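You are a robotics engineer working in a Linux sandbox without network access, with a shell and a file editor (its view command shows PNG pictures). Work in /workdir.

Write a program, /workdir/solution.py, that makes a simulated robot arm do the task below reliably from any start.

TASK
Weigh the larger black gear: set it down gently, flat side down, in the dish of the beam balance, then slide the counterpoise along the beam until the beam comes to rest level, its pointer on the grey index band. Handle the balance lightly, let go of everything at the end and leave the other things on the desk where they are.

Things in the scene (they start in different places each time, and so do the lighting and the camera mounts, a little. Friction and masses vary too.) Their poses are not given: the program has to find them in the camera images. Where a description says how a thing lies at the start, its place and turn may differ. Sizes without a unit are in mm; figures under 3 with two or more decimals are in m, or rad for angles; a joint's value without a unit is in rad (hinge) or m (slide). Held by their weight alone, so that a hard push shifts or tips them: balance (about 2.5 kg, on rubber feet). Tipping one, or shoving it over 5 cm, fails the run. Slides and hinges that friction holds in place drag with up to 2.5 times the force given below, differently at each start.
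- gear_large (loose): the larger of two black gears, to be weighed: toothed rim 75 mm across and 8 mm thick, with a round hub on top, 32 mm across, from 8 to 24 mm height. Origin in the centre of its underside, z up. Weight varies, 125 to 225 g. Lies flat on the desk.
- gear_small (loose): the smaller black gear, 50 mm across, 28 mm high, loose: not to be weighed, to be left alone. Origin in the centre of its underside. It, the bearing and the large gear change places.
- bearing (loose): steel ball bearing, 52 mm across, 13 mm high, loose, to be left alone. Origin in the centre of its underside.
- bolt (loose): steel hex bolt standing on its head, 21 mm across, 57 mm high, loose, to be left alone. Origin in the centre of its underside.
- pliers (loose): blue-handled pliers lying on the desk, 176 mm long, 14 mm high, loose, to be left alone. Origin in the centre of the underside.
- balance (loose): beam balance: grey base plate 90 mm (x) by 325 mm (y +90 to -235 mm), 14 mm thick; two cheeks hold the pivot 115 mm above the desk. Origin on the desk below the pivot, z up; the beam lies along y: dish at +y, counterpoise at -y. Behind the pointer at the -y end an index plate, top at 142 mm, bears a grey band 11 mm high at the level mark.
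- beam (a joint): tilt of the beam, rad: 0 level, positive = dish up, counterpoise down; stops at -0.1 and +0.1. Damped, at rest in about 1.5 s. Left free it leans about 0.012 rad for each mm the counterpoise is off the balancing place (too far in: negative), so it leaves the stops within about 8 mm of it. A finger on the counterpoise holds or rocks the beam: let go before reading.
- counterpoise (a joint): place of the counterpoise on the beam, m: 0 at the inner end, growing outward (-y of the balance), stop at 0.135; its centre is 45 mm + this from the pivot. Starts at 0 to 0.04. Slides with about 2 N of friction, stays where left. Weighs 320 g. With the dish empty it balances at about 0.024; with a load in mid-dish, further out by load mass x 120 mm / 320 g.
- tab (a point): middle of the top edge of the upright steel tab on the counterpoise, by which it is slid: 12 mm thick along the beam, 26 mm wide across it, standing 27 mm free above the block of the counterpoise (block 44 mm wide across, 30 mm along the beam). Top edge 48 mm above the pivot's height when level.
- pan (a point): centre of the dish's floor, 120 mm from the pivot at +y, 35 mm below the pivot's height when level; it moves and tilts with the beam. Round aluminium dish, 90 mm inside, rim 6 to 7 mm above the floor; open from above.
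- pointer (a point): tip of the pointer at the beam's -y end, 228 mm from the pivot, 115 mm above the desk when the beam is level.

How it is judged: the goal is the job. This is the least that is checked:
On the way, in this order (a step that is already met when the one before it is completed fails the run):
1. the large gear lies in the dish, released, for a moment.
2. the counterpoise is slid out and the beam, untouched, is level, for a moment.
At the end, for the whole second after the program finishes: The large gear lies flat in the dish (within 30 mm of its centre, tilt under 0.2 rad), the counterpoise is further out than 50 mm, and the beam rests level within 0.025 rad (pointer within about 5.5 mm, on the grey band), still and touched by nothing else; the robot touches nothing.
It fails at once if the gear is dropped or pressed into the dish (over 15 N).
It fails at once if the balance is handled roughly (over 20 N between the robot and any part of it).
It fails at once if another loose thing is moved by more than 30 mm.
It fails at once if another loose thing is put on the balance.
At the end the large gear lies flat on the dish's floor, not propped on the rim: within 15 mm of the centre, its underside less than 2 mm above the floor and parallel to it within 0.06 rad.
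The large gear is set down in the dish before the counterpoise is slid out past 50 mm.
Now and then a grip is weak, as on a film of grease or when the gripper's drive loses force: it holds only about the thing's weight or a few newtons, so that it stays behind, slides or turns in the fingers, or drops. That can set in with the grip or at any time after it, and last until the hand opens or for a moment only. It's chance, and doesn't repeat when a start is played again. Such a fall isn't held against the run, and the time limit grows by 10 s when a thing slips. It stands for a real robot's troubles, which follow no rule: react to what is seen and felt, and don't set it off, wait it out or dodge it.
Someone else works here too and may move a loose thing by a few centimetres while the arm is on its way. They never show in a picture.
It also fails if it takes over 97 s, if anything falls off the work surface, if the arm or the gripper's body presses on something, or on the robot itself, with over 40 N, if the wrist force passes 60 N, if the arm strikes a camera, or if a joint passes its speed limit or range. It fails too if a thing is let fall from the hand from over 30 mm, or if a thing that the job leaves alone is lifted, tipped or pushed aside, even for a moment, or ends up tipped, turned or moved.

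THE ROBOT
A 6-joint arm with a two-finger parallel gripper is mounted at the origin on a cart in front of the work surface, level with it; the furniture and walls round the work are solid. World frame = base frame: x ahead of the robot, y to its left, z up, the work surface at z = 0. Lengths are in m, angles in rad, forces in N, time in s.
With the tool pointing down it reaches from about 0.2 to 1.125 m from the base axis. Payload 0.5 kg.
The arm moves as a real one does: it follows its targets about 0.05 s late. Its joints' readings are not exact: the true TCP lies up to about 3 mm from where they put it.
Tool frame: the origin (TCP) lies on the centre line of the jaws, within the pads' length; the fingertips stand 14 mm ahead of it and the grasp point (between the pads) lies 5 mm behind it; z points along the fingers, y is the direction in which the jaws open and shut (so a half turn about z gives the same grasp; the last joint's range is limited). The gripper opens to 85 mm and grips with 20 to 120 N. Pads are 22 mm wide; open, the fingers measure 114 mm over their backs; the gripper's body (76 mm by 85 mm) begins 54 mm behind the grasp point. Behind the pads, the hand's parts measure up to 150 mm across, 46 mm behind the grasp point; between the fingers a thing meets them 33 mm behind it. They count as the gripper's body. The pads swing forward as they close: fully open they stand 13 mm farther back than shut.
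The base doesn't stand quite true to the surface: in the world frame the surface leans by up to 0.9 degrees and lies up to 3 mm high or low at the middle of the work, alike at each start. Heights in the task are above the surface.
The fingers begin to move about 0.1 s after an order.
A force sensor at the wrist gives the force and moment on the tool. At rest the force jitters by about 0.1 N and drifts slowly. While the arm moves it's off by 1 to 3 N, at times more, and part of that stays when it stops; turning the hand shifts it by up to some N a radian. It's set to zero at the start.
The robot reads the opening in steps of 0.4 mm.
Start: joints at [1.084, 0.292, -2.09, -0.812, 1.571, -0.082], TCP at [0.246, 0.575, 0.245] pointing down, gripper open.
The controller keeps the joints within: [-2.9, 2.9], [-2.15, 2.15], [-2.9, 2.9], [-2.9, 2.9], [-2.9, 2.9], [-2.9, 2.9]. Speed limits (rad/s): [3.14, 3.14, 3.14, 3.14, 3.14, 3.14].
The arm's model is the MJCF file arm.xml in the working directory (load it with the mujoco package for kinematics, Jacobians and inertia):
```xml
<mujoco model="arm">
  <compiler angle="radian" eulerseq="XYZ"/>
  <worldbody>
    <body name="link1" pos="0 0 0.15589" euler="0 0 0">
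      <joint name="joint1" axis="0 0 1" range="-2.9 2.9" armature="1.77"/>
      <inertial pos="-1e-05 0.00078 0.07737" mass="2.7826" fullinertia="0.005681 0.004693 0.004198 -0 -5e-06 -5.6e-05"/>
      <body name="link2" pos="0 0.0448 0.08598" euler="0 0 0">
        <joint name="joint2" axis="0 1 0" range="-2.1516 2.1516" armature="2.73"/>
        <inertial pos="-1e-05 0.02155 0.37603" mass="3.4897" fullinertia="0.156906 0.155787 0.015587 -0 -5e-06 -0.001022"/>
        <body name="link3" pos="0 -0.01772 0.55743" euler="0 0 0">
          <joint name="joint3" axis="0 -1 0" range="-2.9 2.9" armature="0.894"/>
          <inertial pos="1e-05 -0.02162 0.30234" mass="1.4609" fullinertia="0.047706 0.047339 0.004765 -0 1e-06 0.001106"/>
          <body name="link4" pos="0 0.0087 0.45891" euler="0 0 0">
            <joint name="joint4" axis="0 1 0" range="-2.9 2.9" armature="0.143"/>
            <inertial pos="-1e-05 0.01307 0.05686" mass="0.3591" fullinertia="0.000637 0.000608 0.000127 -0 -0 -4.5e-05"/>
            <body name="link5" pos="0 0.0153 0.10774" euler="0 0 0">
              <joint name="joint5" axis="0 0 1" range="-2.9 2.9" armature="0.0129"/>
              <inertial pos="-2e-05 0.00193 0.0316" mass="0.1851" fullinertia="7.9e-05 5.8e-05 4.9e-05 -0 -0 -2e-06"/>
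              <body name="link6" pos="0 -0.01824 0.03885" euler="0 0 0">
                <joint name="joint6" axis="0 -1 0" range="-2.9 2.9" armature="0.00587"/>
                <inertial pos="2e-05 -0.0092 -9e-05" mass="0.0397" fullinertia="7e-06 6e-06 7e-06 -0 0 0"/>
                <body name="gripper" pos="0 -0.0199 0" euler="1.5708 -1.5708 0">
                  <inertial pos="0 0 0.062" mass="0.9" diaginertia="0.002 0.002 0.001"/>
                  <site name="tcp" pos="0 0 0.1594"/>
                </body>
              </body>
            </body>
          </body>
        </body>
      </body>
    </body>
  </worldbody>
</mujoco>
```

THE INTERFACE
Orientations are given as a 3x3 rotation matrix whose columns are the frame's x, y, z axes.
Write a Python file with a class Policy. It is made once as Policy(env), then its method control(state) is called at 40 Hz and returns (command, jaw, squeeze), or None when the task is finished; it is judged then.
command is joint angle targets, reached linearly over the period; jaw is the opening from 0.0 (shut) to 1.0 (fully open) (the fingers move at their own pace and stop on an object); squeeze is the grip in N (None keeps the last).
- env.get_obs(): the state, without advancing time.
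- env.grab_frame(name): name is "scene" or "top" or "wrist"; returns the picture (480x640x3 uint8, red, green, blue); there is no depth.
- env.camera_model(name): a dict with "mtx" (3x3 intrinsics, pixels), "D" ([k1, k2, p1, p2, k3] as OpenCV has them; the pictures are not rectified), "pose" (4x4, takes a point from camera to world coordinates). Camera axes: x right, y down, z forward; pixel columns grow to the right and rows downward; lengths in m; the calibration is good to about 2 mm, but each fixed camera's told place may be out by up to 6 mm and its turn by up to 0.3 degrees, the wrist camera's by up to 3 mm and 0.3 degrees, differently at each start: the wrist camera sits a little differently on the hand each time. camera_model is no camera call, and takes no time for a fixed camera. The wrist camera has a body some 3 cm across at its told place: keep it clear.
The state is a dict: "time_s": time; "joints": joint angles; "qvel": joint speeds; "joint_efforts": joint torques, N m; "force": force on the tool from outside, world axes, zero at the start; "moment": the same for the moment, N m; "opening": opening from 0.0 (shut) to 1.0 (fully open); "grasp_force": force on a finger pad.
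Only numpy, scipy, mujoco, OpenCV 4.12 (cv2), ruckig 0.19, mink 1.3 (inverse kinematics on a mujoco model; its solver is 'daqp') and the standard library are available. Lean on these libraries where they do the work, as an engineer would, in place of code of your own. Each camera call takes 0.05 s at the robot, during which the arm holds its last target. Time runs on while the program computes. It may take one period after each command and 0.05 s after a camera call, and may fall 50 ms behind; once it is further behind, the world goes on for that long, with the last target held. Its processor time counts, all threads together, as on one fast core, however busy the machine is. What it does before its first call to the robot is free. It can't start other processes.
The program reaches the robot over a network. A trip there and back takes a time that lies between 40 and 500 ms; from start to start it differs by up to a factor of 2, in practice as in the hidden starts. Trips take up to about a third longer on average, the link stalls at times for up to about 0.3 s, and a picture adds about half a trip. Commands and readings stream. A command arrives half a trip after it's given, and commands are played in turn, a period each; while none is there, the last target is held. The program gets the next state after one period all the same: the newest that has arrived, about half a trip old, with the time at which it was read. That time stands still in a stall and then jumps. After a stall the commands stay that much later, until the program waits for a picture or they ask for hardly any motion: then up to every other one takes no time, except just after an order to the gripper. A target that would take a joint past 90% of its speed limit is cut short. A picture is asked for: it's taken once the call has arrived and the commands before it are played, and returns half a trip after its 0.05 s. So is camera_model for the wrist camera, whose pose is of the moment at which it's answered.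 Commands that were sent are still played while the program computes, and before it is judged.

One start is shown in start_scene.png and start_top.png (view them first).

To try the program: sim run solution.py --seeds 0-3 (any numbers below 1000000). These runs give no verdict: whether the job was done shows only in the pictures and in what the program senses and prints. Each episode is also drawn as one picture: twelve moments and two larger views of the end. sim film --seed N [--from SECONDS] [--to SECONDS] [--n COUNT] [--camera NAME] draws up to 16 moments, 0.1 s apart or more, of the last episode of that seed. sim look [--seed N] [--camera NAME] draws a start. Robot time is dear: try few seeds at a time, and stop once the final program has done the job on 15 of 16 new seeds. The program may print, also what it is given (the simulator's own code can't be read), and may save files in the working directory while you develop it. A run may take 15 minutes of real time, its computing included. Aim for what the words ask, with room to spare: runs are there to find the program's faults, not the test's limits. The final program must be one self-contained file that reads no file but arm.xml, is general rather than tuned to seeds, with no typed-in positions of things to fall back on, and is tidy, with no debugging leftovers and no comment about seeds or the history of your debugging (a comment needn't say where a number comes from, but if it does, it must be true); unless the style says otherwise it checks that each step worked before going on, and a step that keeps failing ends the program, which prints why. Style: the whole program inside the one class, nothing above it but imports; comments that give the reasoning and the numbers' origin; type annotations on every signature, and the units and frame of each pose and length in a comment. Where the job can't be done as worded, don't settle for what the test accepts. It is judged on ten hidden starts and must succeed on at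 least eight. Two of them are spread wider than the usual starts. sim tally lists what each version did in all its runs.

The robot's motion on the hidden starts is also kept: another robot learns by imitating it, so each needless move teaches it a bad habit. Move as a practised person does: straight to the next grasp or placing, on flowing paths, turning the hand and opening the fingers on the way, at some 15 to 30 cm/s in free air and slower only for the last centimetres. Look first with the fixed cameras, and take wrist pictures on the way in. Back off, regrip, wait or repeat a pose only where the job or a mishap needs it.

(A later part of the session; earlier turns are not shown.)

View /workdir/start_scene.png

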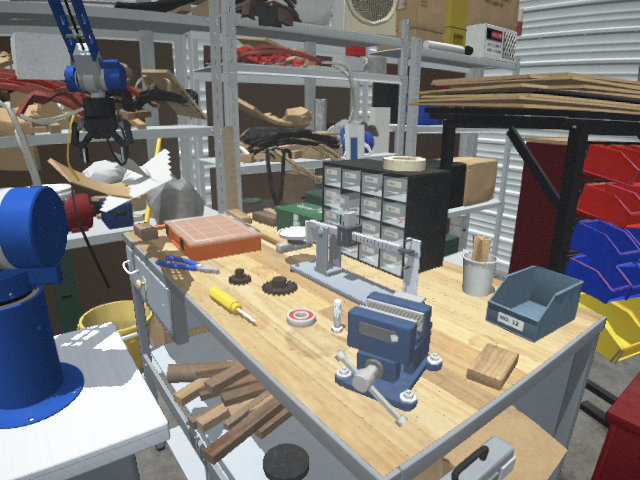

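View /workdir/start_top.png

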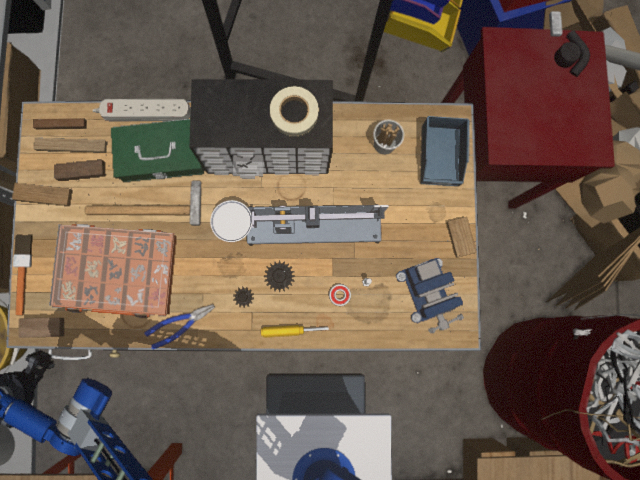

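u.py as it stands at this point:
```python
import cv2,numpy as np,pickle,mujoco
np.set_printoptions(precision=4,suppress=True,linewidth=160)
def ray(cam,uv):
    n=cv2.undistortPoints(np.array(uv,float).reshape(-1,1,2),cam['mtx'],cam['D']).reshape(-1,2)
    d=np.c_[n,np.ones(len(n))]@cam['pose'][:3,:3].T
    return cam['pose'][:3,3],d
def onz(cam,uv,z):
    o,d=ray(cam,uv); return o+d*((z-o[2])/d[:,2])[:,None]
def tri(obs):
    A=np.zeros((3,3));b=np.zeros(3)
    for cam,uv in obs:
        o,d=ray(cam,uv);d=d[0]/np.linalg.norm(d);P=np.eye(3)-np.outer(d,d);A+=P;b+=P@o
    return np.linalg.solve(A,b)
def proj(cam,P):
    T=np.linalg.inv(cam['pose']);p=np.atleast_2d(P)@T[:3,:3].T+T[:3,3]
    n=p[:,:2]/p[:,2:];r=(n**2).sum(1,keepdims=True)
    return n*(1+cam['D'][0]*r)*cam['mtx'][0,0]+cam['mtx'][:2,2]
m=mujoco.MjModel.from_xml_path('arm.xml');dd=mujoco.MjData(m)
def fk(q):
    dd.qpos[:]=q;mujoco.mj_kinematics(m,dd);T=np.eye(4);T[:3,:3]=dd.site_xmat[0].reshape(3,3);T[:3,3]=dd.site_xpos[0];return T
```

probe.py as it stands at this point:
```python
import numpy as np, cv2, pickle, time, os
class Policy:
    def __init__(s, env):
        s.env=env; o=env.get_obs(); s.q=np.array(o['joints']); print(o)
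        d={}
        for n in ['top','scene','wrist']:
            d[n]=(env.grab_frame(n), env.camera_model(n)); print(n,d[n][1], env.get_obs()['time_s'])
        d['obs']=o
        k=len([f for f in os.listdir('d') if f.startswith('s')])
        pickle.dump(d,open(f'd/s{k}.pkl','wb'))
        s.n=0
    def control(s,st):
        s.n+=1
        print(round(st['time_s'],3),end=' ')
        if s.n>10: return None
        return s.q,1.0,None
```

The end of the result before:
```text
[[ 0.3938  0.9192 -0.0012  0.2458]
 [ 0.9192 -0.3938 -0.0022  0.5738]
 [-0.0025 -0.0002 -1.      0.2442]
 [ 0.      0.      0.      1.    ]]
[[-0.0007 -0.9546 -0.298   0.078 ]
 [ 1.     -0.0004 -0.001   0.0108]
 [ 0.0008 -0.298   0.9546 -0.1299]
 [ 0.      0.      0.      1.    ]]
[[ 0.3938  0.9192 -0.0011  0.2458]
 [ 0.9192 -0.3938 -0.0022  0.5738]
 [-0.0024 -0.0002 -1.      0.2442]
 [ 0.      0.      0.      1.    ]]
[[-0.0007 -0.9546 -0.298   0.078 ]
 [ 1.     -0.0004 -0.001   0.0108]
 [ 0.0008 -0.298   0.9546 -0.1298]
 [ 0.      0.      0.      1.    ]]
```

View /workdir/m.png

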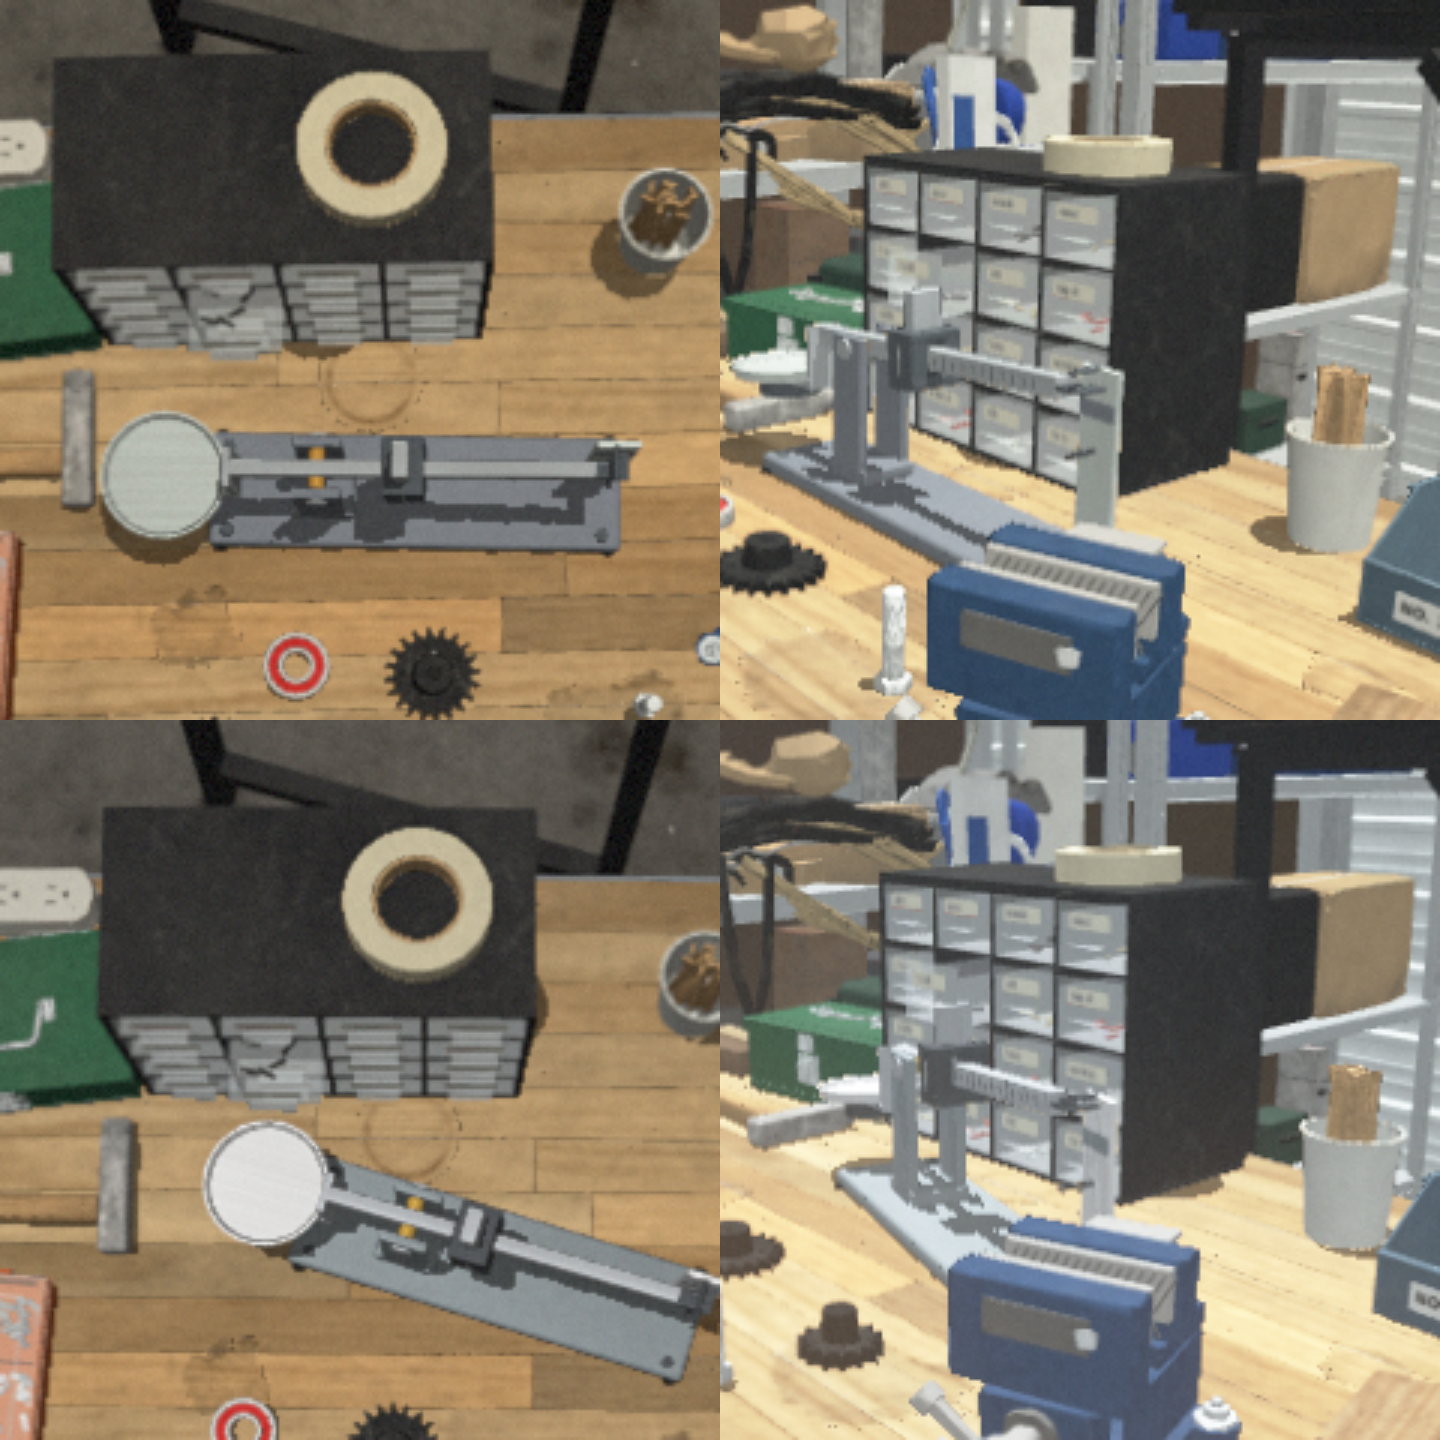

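```bash
cd /workdir; python3 -c "
from u import *
t=lambda x,y:(170+x/3-.33,40+(y%720)/3-.33)
s=lambda x,y:(270+(x-720)/3-.33,110+(y%720)/3-.33)
d=pickle.load(open('d/s0.pkl','rb'));T=d['top'][1];S=d['scene'][1]
print('cab',tri([(T,t(493,260)),(S,s(1118,190))]),tri([(T,t(52,268)),(S,s(865,158))]), onz(T,[t(480,340),t(110,345)],0),onz(T,[t(235,352)],.15))
print('dish',onz(T,[t(165,474)],.075),'pivot',onz(T,[t(317,467)],.115),'gear',onz(T,[t(432,674)],.008))
d=pickle.load(open('d/s1.pkl','rb'));T=d['top'][1];S=d['scene'][1]
print('cab',tri([(T,t(538,1016)),(S,s(1130,893))]),tri([(T,t(100,1016)),(S,s(880,873))]))
print('dish',onz(T,[t(266,1183)],.075),'pivot',onz(T,[t(411,1218)],.115),onz(T,[t(690,1300)],.135))
print('vise',tri([(T,(433,258)),(S,s(1060,1250))]))
"
```

```text
cab [ 0.7306 -0.0024  0.2322] [0.7319 0.2958 0.2294] [[ 0.726  -0.0008  0.    ]
 [ 0.7271  0.2956  0.    ]] [[0.6855 0.1823 0.15  ]]
dish [[0.61   0.2424 0.075 ]] pivot [[0.6069 0.1262 0.115 ]] gear [[0.4587 0.043  0.008 ]]
cab [ 0.7343 -0.0078  0.2403] [0.7342 0.2884 0.2365]
dish [[0.6495 0.1871 0.075 ]] pivot [[0.6164 0.0771 0.115 ]] [[ 0.5542 -0.1247  0.135 ]]
vise [ 0.4946 -0.1982  0.0905]
```

```bash
cd /workdir; for s in 4 5 6 7 8 9 10 11 12 13 14 15; do sim look --seed $s --camera top; done >/dev/null; ls -t pics | head -13; python3 -c "
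import cv2,numpy as np
im=[cv2.imread(f'pics/look_{i}.png')[100:370,130:530] for i in range(6,18)]
cv2.imwrite('m.png',np.vstack([np.hstack(im[i:i+3]) for i in range(0,12,3)]))"
cat > probe.py <<'E'
import numpy as np, cv2, pickle, mujoco, mink
from scipy.spatial.transform import Rotation as Ro
class Policy:
    def __init__(s, env):
        s.env=env; s.m=mujoco.MjModel.from_xml_path('arm.xml'); s.c=mink.Configuration(s.m)
        s.task=mink.FrameTask('tcp','site',1.0,0.3)
        s.st=env.get_obs(); s.c.update(s.st['joints']); T=s.c.get_transform_frame_to_world('tcp','site').as_matrix()
        s.h=np.r_[T[:3,3],np.arctan2(T[1,0],T[0,0]),0,0]; s.jaw=1.; s.g=s.run(); s.pics=[]; s.log=[]
    def ik(s,h):
        R=(Ro.from_rotvec([h[4],h[5],0])*Ro.from_euler('z',h[3])).as_matrix()@np.diag([1,-1,-1])
        s.task.set_target(mink.SE3.from_rotation_and_translation(mink.SO3.from_matrix(R),h[:3]))
        for i in range(3): s.c.integrate_inplace(mink.solve_ik(s.c,[s.task],1,'daqp',1e-8),1)
        return s.c.q.copy()
    def go(s,h,T,pic=True):
        h=np.array(h,float);a=s.h.copy();n=int(T*40)
        for i in range(1,n+9):
            u=min(i/n,1);u=u**3*(10-15*u+6*u*u);s.h=a+(h-a)*u;yield s.ik(s.h)
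        if pic:
            s.pics.append((s.env.grab_frame('wrist'),s.env.camera_model('wrist'),s.st)); print(np.round(s.st['joints'],2),np.round(s.st['force'],2),np.round(s.c.q-s.st['joints'],4))
    def run(s):
        yield from s.go([.44,.04,.12,2.8,0,-.25],3)
        s.jaw=.5
        yield from s.go([.44,.04,.06,2.8,0,-.25],1)
        yield from s.go([.57,.16,.20,2.9,0,-.25],1.6)
        yield from s.go([.62,.18,.17,2.9,0,-.25],1)
        yield from s.go([.60,.07,.21,2.84,0,-.25],1)
        yield from s.go([.58,-.05,.21,2.7,0,-.25],1)
        s.pics.append((s.env.grab_frame('scene'),s.env.camera_model('scene'),s.st))
        yield from s.go([.54,-.10,.20,2.6,0,-.6],1)
        yield from s.go([.55,.03,.20,2.7,0,-.7],1)
        yield from s.go([.55,.16,.20,2.9,0,-.7],1)
        yield from s.go([.58,.18,.22,1.3,0,0],1.6)
        yield from s.go([.58,.04,.22,1.3,0,0],1)
        yield from s.go([.55,-.15,.22,1.3,0,0],1.2)
        yield from s.go([.56,-.09,.22,-.3,0,0],1.6)
        pickle.dump((s.pics,s.log),open('d/views.pkl','wb'))
    def control(s,st):
        s.st=st; s.log.append((st,s.c.q.copy())); q=next(s.g,None)
        return None if q is None else (q,s.jaw,20)
E
sim run probe.py --seeds 0; python3 -c "
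from u import *
p,l=pickle.load(open('d/views.pkl','rb'))
im=[x[0][:,:,::-1] for x in p]; im+= [im[0]*0]*2
for i,x in enumerate(im): cv2.imwrite(f'd/v{i}.png',x)
cv2.imwrite('m2.png',np.vstack([np.hstack(im[i:i+3]) for i in range(0,15,3)]))"
```

View /workdir/m.png

View /workdir/m2.png

```text
look_17.png
look_16.png
look_15.png
look_14.png
look_13.png
look_12.png
look_11.png
look_10.png
look_9.png
look_8.png
look_7.png
look_6.png
film_2_1.png
seed 0: ran (23.64 s)
  peaks (forces smoothed over 0.04 s; joint_speed as a share of its limit): {'wrist_N': 1.48, 'joint_speed': 0.63}
  printed:
    [-0.03  0.49 -2.68 -1.85  1.58 -2.83] [-1.15 -0.85 -0.76] [-0.0002  0.0023  0.0011 -0.0001  0.0005  0.0001]
    [-0.03  0.73 -2.68 -2.1   1.58 -2.83] [-1.34 -0.79 -0.57] [-0.0002 -0.0017 -0.002   0.0003  0.0001  0.0001]
    [ 0.2   0.35 -2.32 -1.35  1.52 -2.7 ] [-1.6  -1.22 -0.5 ] [ 0.001  -0.0008  0.0016  0.0003 -0.0004  0.0002]
    [ 0.22  0.47 -2.22 -1.36  1.52 -2.69] [-1.17 -0.73 -0.35] [-0.0001 -0.0011 -0.0004 -0.0001  0.     -0.    ]
    [ 0.03  0.34 -2.29 -1.31  1.56 -2.81] [-1.14 -0.59 -0.12] [ 0.0008  0.0003 -0.0003  0.0004 -0.     -0.0001]
    [-0.19  0.32 -2.34 -1.33  1.62 -2.88] [-1.18 -0.73 -0.18] [ 0.0011 -0.0001  0.0002 -0.0006 -0.0002  0.0001]
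    [-0.34  0.46 -2.54 -2.01  1.76 -2.89] [-1.04 -0.06 -0.37] [-0.0018  0.0061  0.0002 -0.      0.      0.0009]
    [-0.05  0.56 -2.56 -2.24  1.6  -2.74] [-0.85 -0.72 -0.63] [ 0.001  -0.0006  0.0031  0.0002 -0.0003  0.    ]
    [ 0.25  0.56 -2.5  -2.17  1.41 -2.71] [-1.28 -0.83 -0.6 ] [-0.0019 -0.0007 -0.0001  0.0011  0.0002 -0.    ]
    [ 0.22  0.31 -2.15 -0.89  1.57 -1.08] [-0.36  0.27  0.74] [-0.0014 -0.004   0.001  -0.0001  0.001  -0.0001]
    [-0.02  0.27 -2.2  -0.91  1.57 -1.32] [-0.19  0.01  0.28] [ 0.0018  0.0003 -0.0009 -0.0007 -0.0001 -0.0001]
    [-0.36  0.25 -2.23 -0.92  1.57 -1.66] [-0.18  0.26  0.09] [ 0.0003  0.005   0.0019  0.0024 -0.0001  0.0002]
    [-0.25  0.26 -2.23 -0.91  1.57  0.05] [ 1.   -1.2  -0.08] [ 0.0027 -0.0038 -0.0037 -0.0018 -0.0001  0.0005]
seed 0 drawn, picture: /workdir/pics/film_3_0.png
1 run
```

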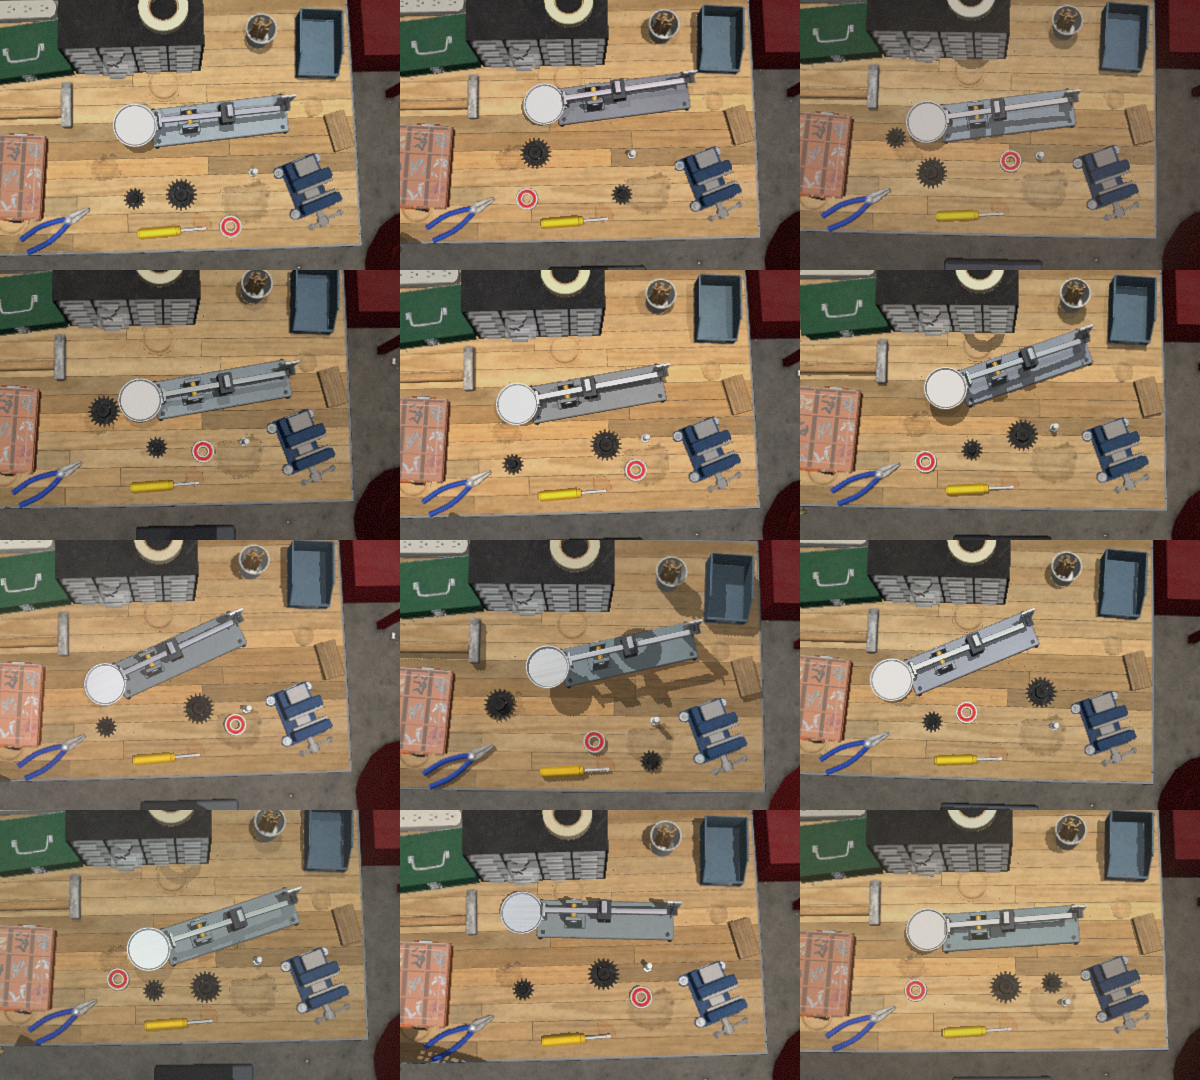

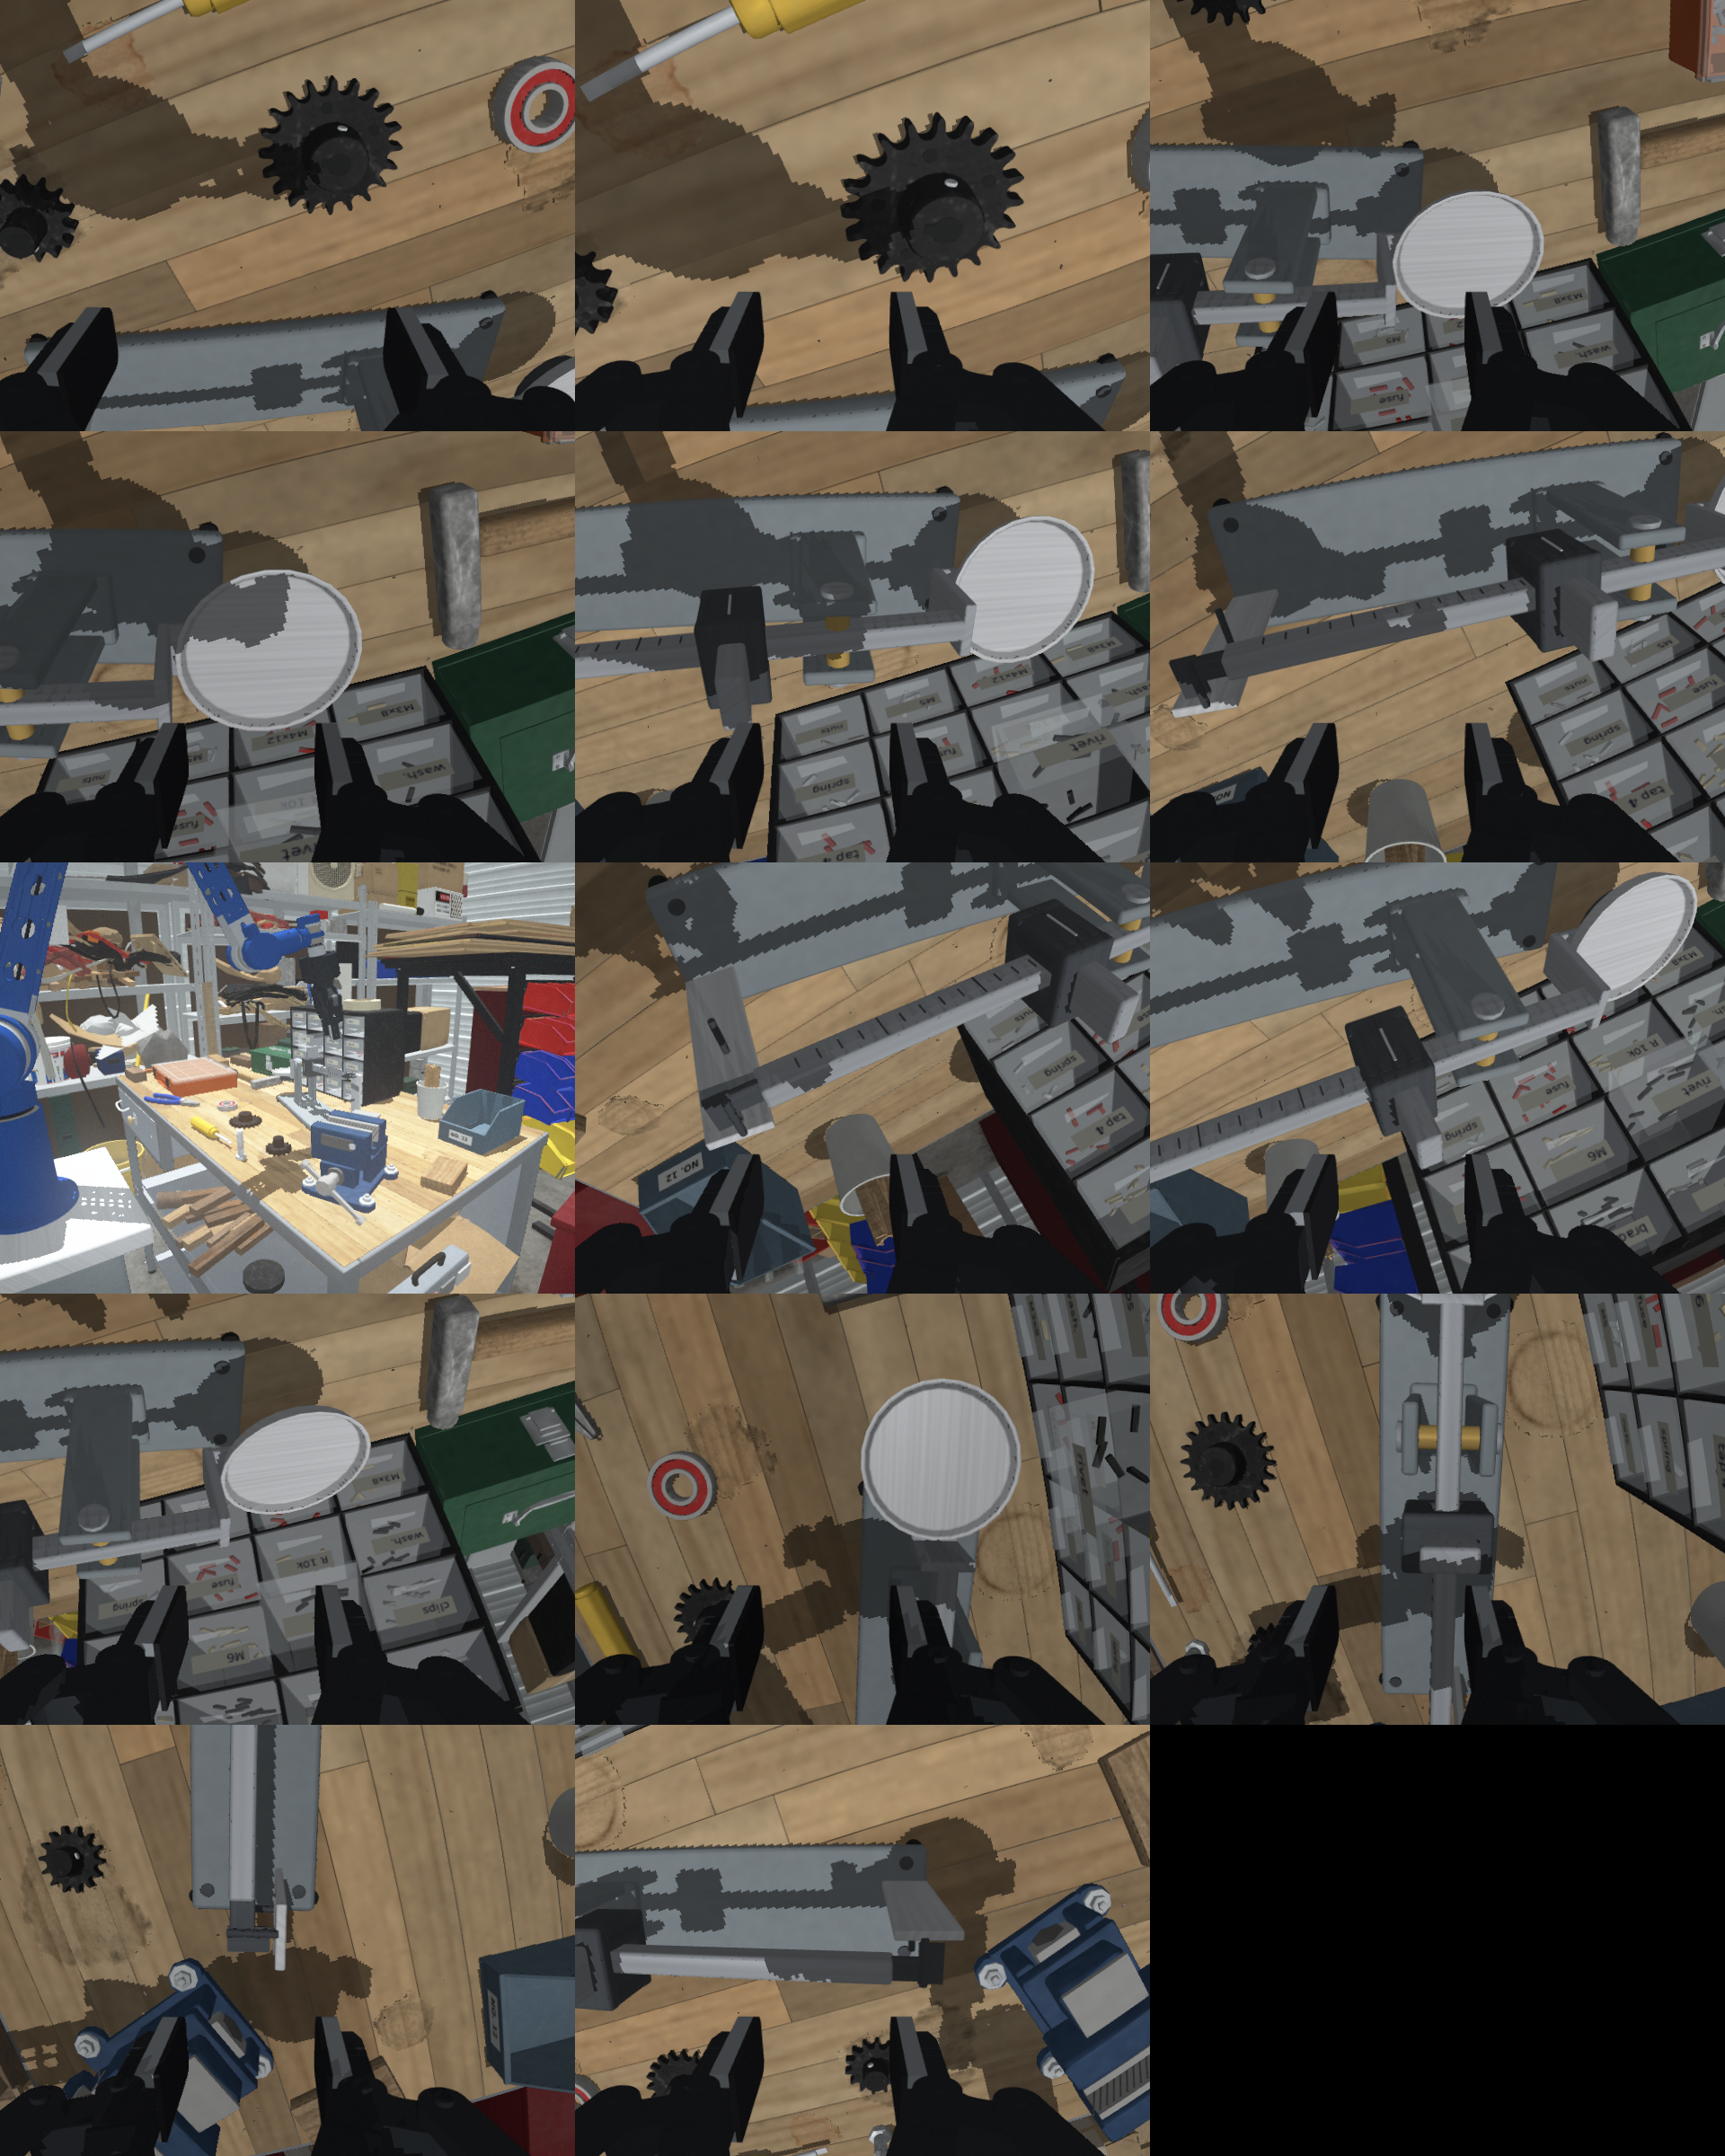

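```bash
cd /workdir; python3 -c "
from u import *
def g(i): 
    x=cv2.imread(f'd/v{i}.png'); x=((x/255.)**.65*255).astype(np.uint8); return cv2.resize(x,None,fx=1.5,fy=1.5,interpolation=cv2.INTER_CUBIC)
cv2.imwrite('m.png',np.vstack([np.hstack([g(5),g(7)]),np.hstack([g(8),g(11)])]))
cv2.imwrite('m2.png',np.vstack([np.hstack([g(1),g(3)]),np.hstack([g(12),g(13)])]))
p,l=pickle.load(open('d/views.pkl','rb'))
for st,q in l[100:190:2]: print(round(st['time_s'],3),(fk(st['joints'])[:3,3]-fk(q)[:3,3])*1000,st['force'],st['joint_efforts'][1:4],st['opening'])
"
```

View /workdir/m.png

View /workdir/m2.png

```text
2.475 [-5.5823 21.0586  9.9933] [-1.7376 -0.3551 -0.5044] [-4.1103 -0.2229 -3.0425] 0.9976580796252926
2.525 [-4.8573 18.2069  9.2294] [-2.3831 -1.319  -0.4434] [-4.4474  0.4146 -3.0596] 0.9976580796252926
2.575 [-4.3403 15.4467  8.4293] [-1.73   -1.1691 -0.005 ] [-4.704   1.2236 -3.0783] 0.9976580796252926
2.625 [-3.9634 12.7814  7.6348] [-0.9141 -1.3517 -0.5405] [-5.0278  1.9225 -3.0232] 0.9976580796252926
2.675 [-3.6426 10.2737  6.8844] [-0.8434 -0.6097 -0.8765] [-5.2586  2.6848 -2.9694] 0.9976580796252926
2.725 [-3.3785  7.9489  6.1677] [-0.6392 -0.3033 -1.684 ] [-5.4749  3.2961 -2.9992] 0.9976580796252926
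2.775 [-3.1167  5.8558  5.541 ] [-0.5444 -0.41   -1.5738] [-5.5355  3.7925 -3.0512] 0.9976580796252926
2.825 [-2.8847  4.0274  4.9713] [-1.3963 -0.603  -0.1041] [-4.6295  4.5679 -2.9838] 0.9976580796252926
2.875 [-2.7142  2.5638  4.2588] [-1.2206 -1.3224 -0.4495] [-4.6684  5.1301 -2.8981] 0.9976580796252926
2.925 [-2.2072  1.3953  3.4766] [-0.5164 -0.9534 -0.589 ] [-5.1736  4.807  -3.0204] 0.9976580796252926
2.975 [-1.5456  0.5572  2.7617] [-0.9642 -0.8583 -0.3299] [-5.4313  4.5329 -2.9778] 0.9976580796252926
3.025 [-1.0107  0.1073  2.122 ] [-1.1859 -1.1745 -0.0037] [-5.623   4.4615 -2.9926] 0.9976580796252926
3.067 [-0.734  -0.0278  1.6759] [-0.9034 -0.4773 -0.4761] [-5.5873  4.4453 -3.0164] 0.9976580796252926
3.125 [-0.4983 -0.0277  1.1628] [-0.9371 -0.5471 -0.7058] [-5.533   4.5069 -3.0234] 0.9976580796252926
3.175 [-0.42    0.0103  0.799 ] [-1.1454 -0.8533 -0.7565] [-5.348   4.5126 -3.0102] 0.9976580796252926
3.425 [-0.1541  0.0561  0.0746] [-1.298  -0.8441 -0.3089] [-5.3755  4.5161 -2.9746] 0.9976580796252926
3.475 [-0.1304  0.0573  0.4819] [-1.2694 -0.7506 -0.3035] [-5.1444  4.4765 -2.9824] 0.9976580796252926
3.525 [-0.0784  0.0603  1.5246] [-1.1874 -0.7097 -0.4046] [-3.7807  4.4821 -3.0807] 0.9976580796252926
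3.575 [0.061  0.0689 3.1754] [-1.3299 -0.8565 -0.1898] [-1.7636  4.1872 -3.0591] 0.9461358313817331
3.625 [0.33   0.0557 5.1438] [-1.6223 -1.0487 -0.7524] [-0.0747  3.7429 -3.2032] 0.8711943793911008
3.675 [0.7362 0.0406 7.2069] [-1.8635 -0.9671 -0.0387] [ 1.0276  2.9215 -3.2037] 0.791569086651054
3.725 [1.213  0.0343 9.092 ] [-1.9708 -0.862   0.0296] [ 1.5389  1.9018 -3.215 ] 0.7072599531615925
3.775 [ 1.7305  0.0079 10.6553] [-1.0839 -1.3177  0.4697] [ 1.303   0.9655 -3.2537] 0.6182669789227166
3.825 [ 2.2401 -0.0053 11.8174] [-0.2368 -1.0195  0.194 ] [ 0.8101  0.0509 -3.2304] 0.5292740046838408
3.875 [ 2.6767 -0.0269 12.4903] [-0.5383 -0.2574  0.2478] [-0.0295 -0.5452 -3.2679] 0.5011709601873536
3.925 [ 3.0104 -0.016  12.6629] [-1.6398 -0.3625 -0.5964] [-1.1212 -1.0438 -3.2722] 0.5011709601873536
3.975 [ 3.141  -0.0225 12.2835] [-1.4936 -0.9361 -0.3911] [-2.5558 -1.3232 -3.1233] 0.5011709601873536
4.025 [ 3.1437 -0.0154 11.3863] [-1.6054  0.1836 -0.153 ] [-4.1237 -1.3002 -3.1686] 0.5011709601873536
4.075 [ 2.8893 -0.0215  9.9851] [-0.5974 -1.314   0.3648] [-5.8339 -1.1288 -3.1248] 0.5011709601873536
4.125 [ 2.5432 -0.0146  8.2598] [-1.0602 -2.048  -0.8596] [-7.4093 -0.8678 -3.1474] 0.5011709601873536
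4.175 [ 2.0736 -0.0119  6.2679] [-1.1874 -1.6107 -0.4237] [-8.9626 -0.4729 -3.0538] 0.5011709601873536
4.225 [1.6352 0.0132 4.1872] [-0.8753 -1.5728 -0.2936] [-10.4078  -0.5943  -3.0177] 0.5011709601873536
4.275 [1.2324 0.0172 2.2646] [-0.912  -0.9569 -0.2218] [-11.3036  -0.7878  -3.0192] 0.5011709601873536
4.325 [0.9553 0.0312 0.6663] [-1.6926 -0.6867 -0.8236] [-11.7199  -1.2003  -2.9752] 0.5011709601873536
4.375 [ 0.8371  0.0302 -0.3563] [-1.7113 -0.4856 -0.8429] [-11.5196  -1.5509  -2.9576] 0.5011709601873536
4.425 [ 0.8325  0.031  -0.6663] [-1.543  -0.7564 -0.8144] [-10.6202  -1.8925  -3.0188] 0.5011709601873536
4.475 [ 0.9197  0.0377 -0.5692] [-1.2436 -0.6253 -0.5763] [-12.0363  -2.2737  -2.9647] 0.5011709601873536
4.525 [ 0.9222  0.0388 -0.563 ] [-1.3041 -0.6514 -0.525 ] [-13.1557  -2.5744  -2.962 ] 0.5011709601873536
4.575 [ 0.924   0.0347 -0.5637] [-1.3358 -0.7944 -0.5673] [-13.8723  -2.919   -2.9422] 0.5011709601873536
4.817 [ 0.8697  0.0042 -0.6106] [-1.3438 -0.8077 -0.4998] [-16.6065  -4.5824  -2.8486] 0.5011709601873536
4.867 [ 0.475  -0.2331 -0.8922] [-1.2572 -1.0533 -0.3573] [-17.4133  -4.1138  -2.8015] 0.5011709601873536
4.917 [-0.4959 -0.8111 -1.6178] [-1.256  -0.7302 -0.3788] [-20.5968  -3.6708  -2.4084] 0.5011709601873536
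4.967 [-1.7378 -1.8695 -2.8855] [-1.2162 -0.7076 -0.413 ] [-29.1236  -2.9114  -1.1466] 0.5011709601873536
5.017 [-3.7433 -3.5112 -4.8754] [-1.0685 -0.9951 -0.6629] [-33.9721  -0.732   -0.4978] 0.5011709601873536
5.067 [-6.923  -5.5912 -7.3535] [-1.0068 -1.5611 -1.4708] [-35.3915   2.8791  -0.7704] 0.5011709601873536
```

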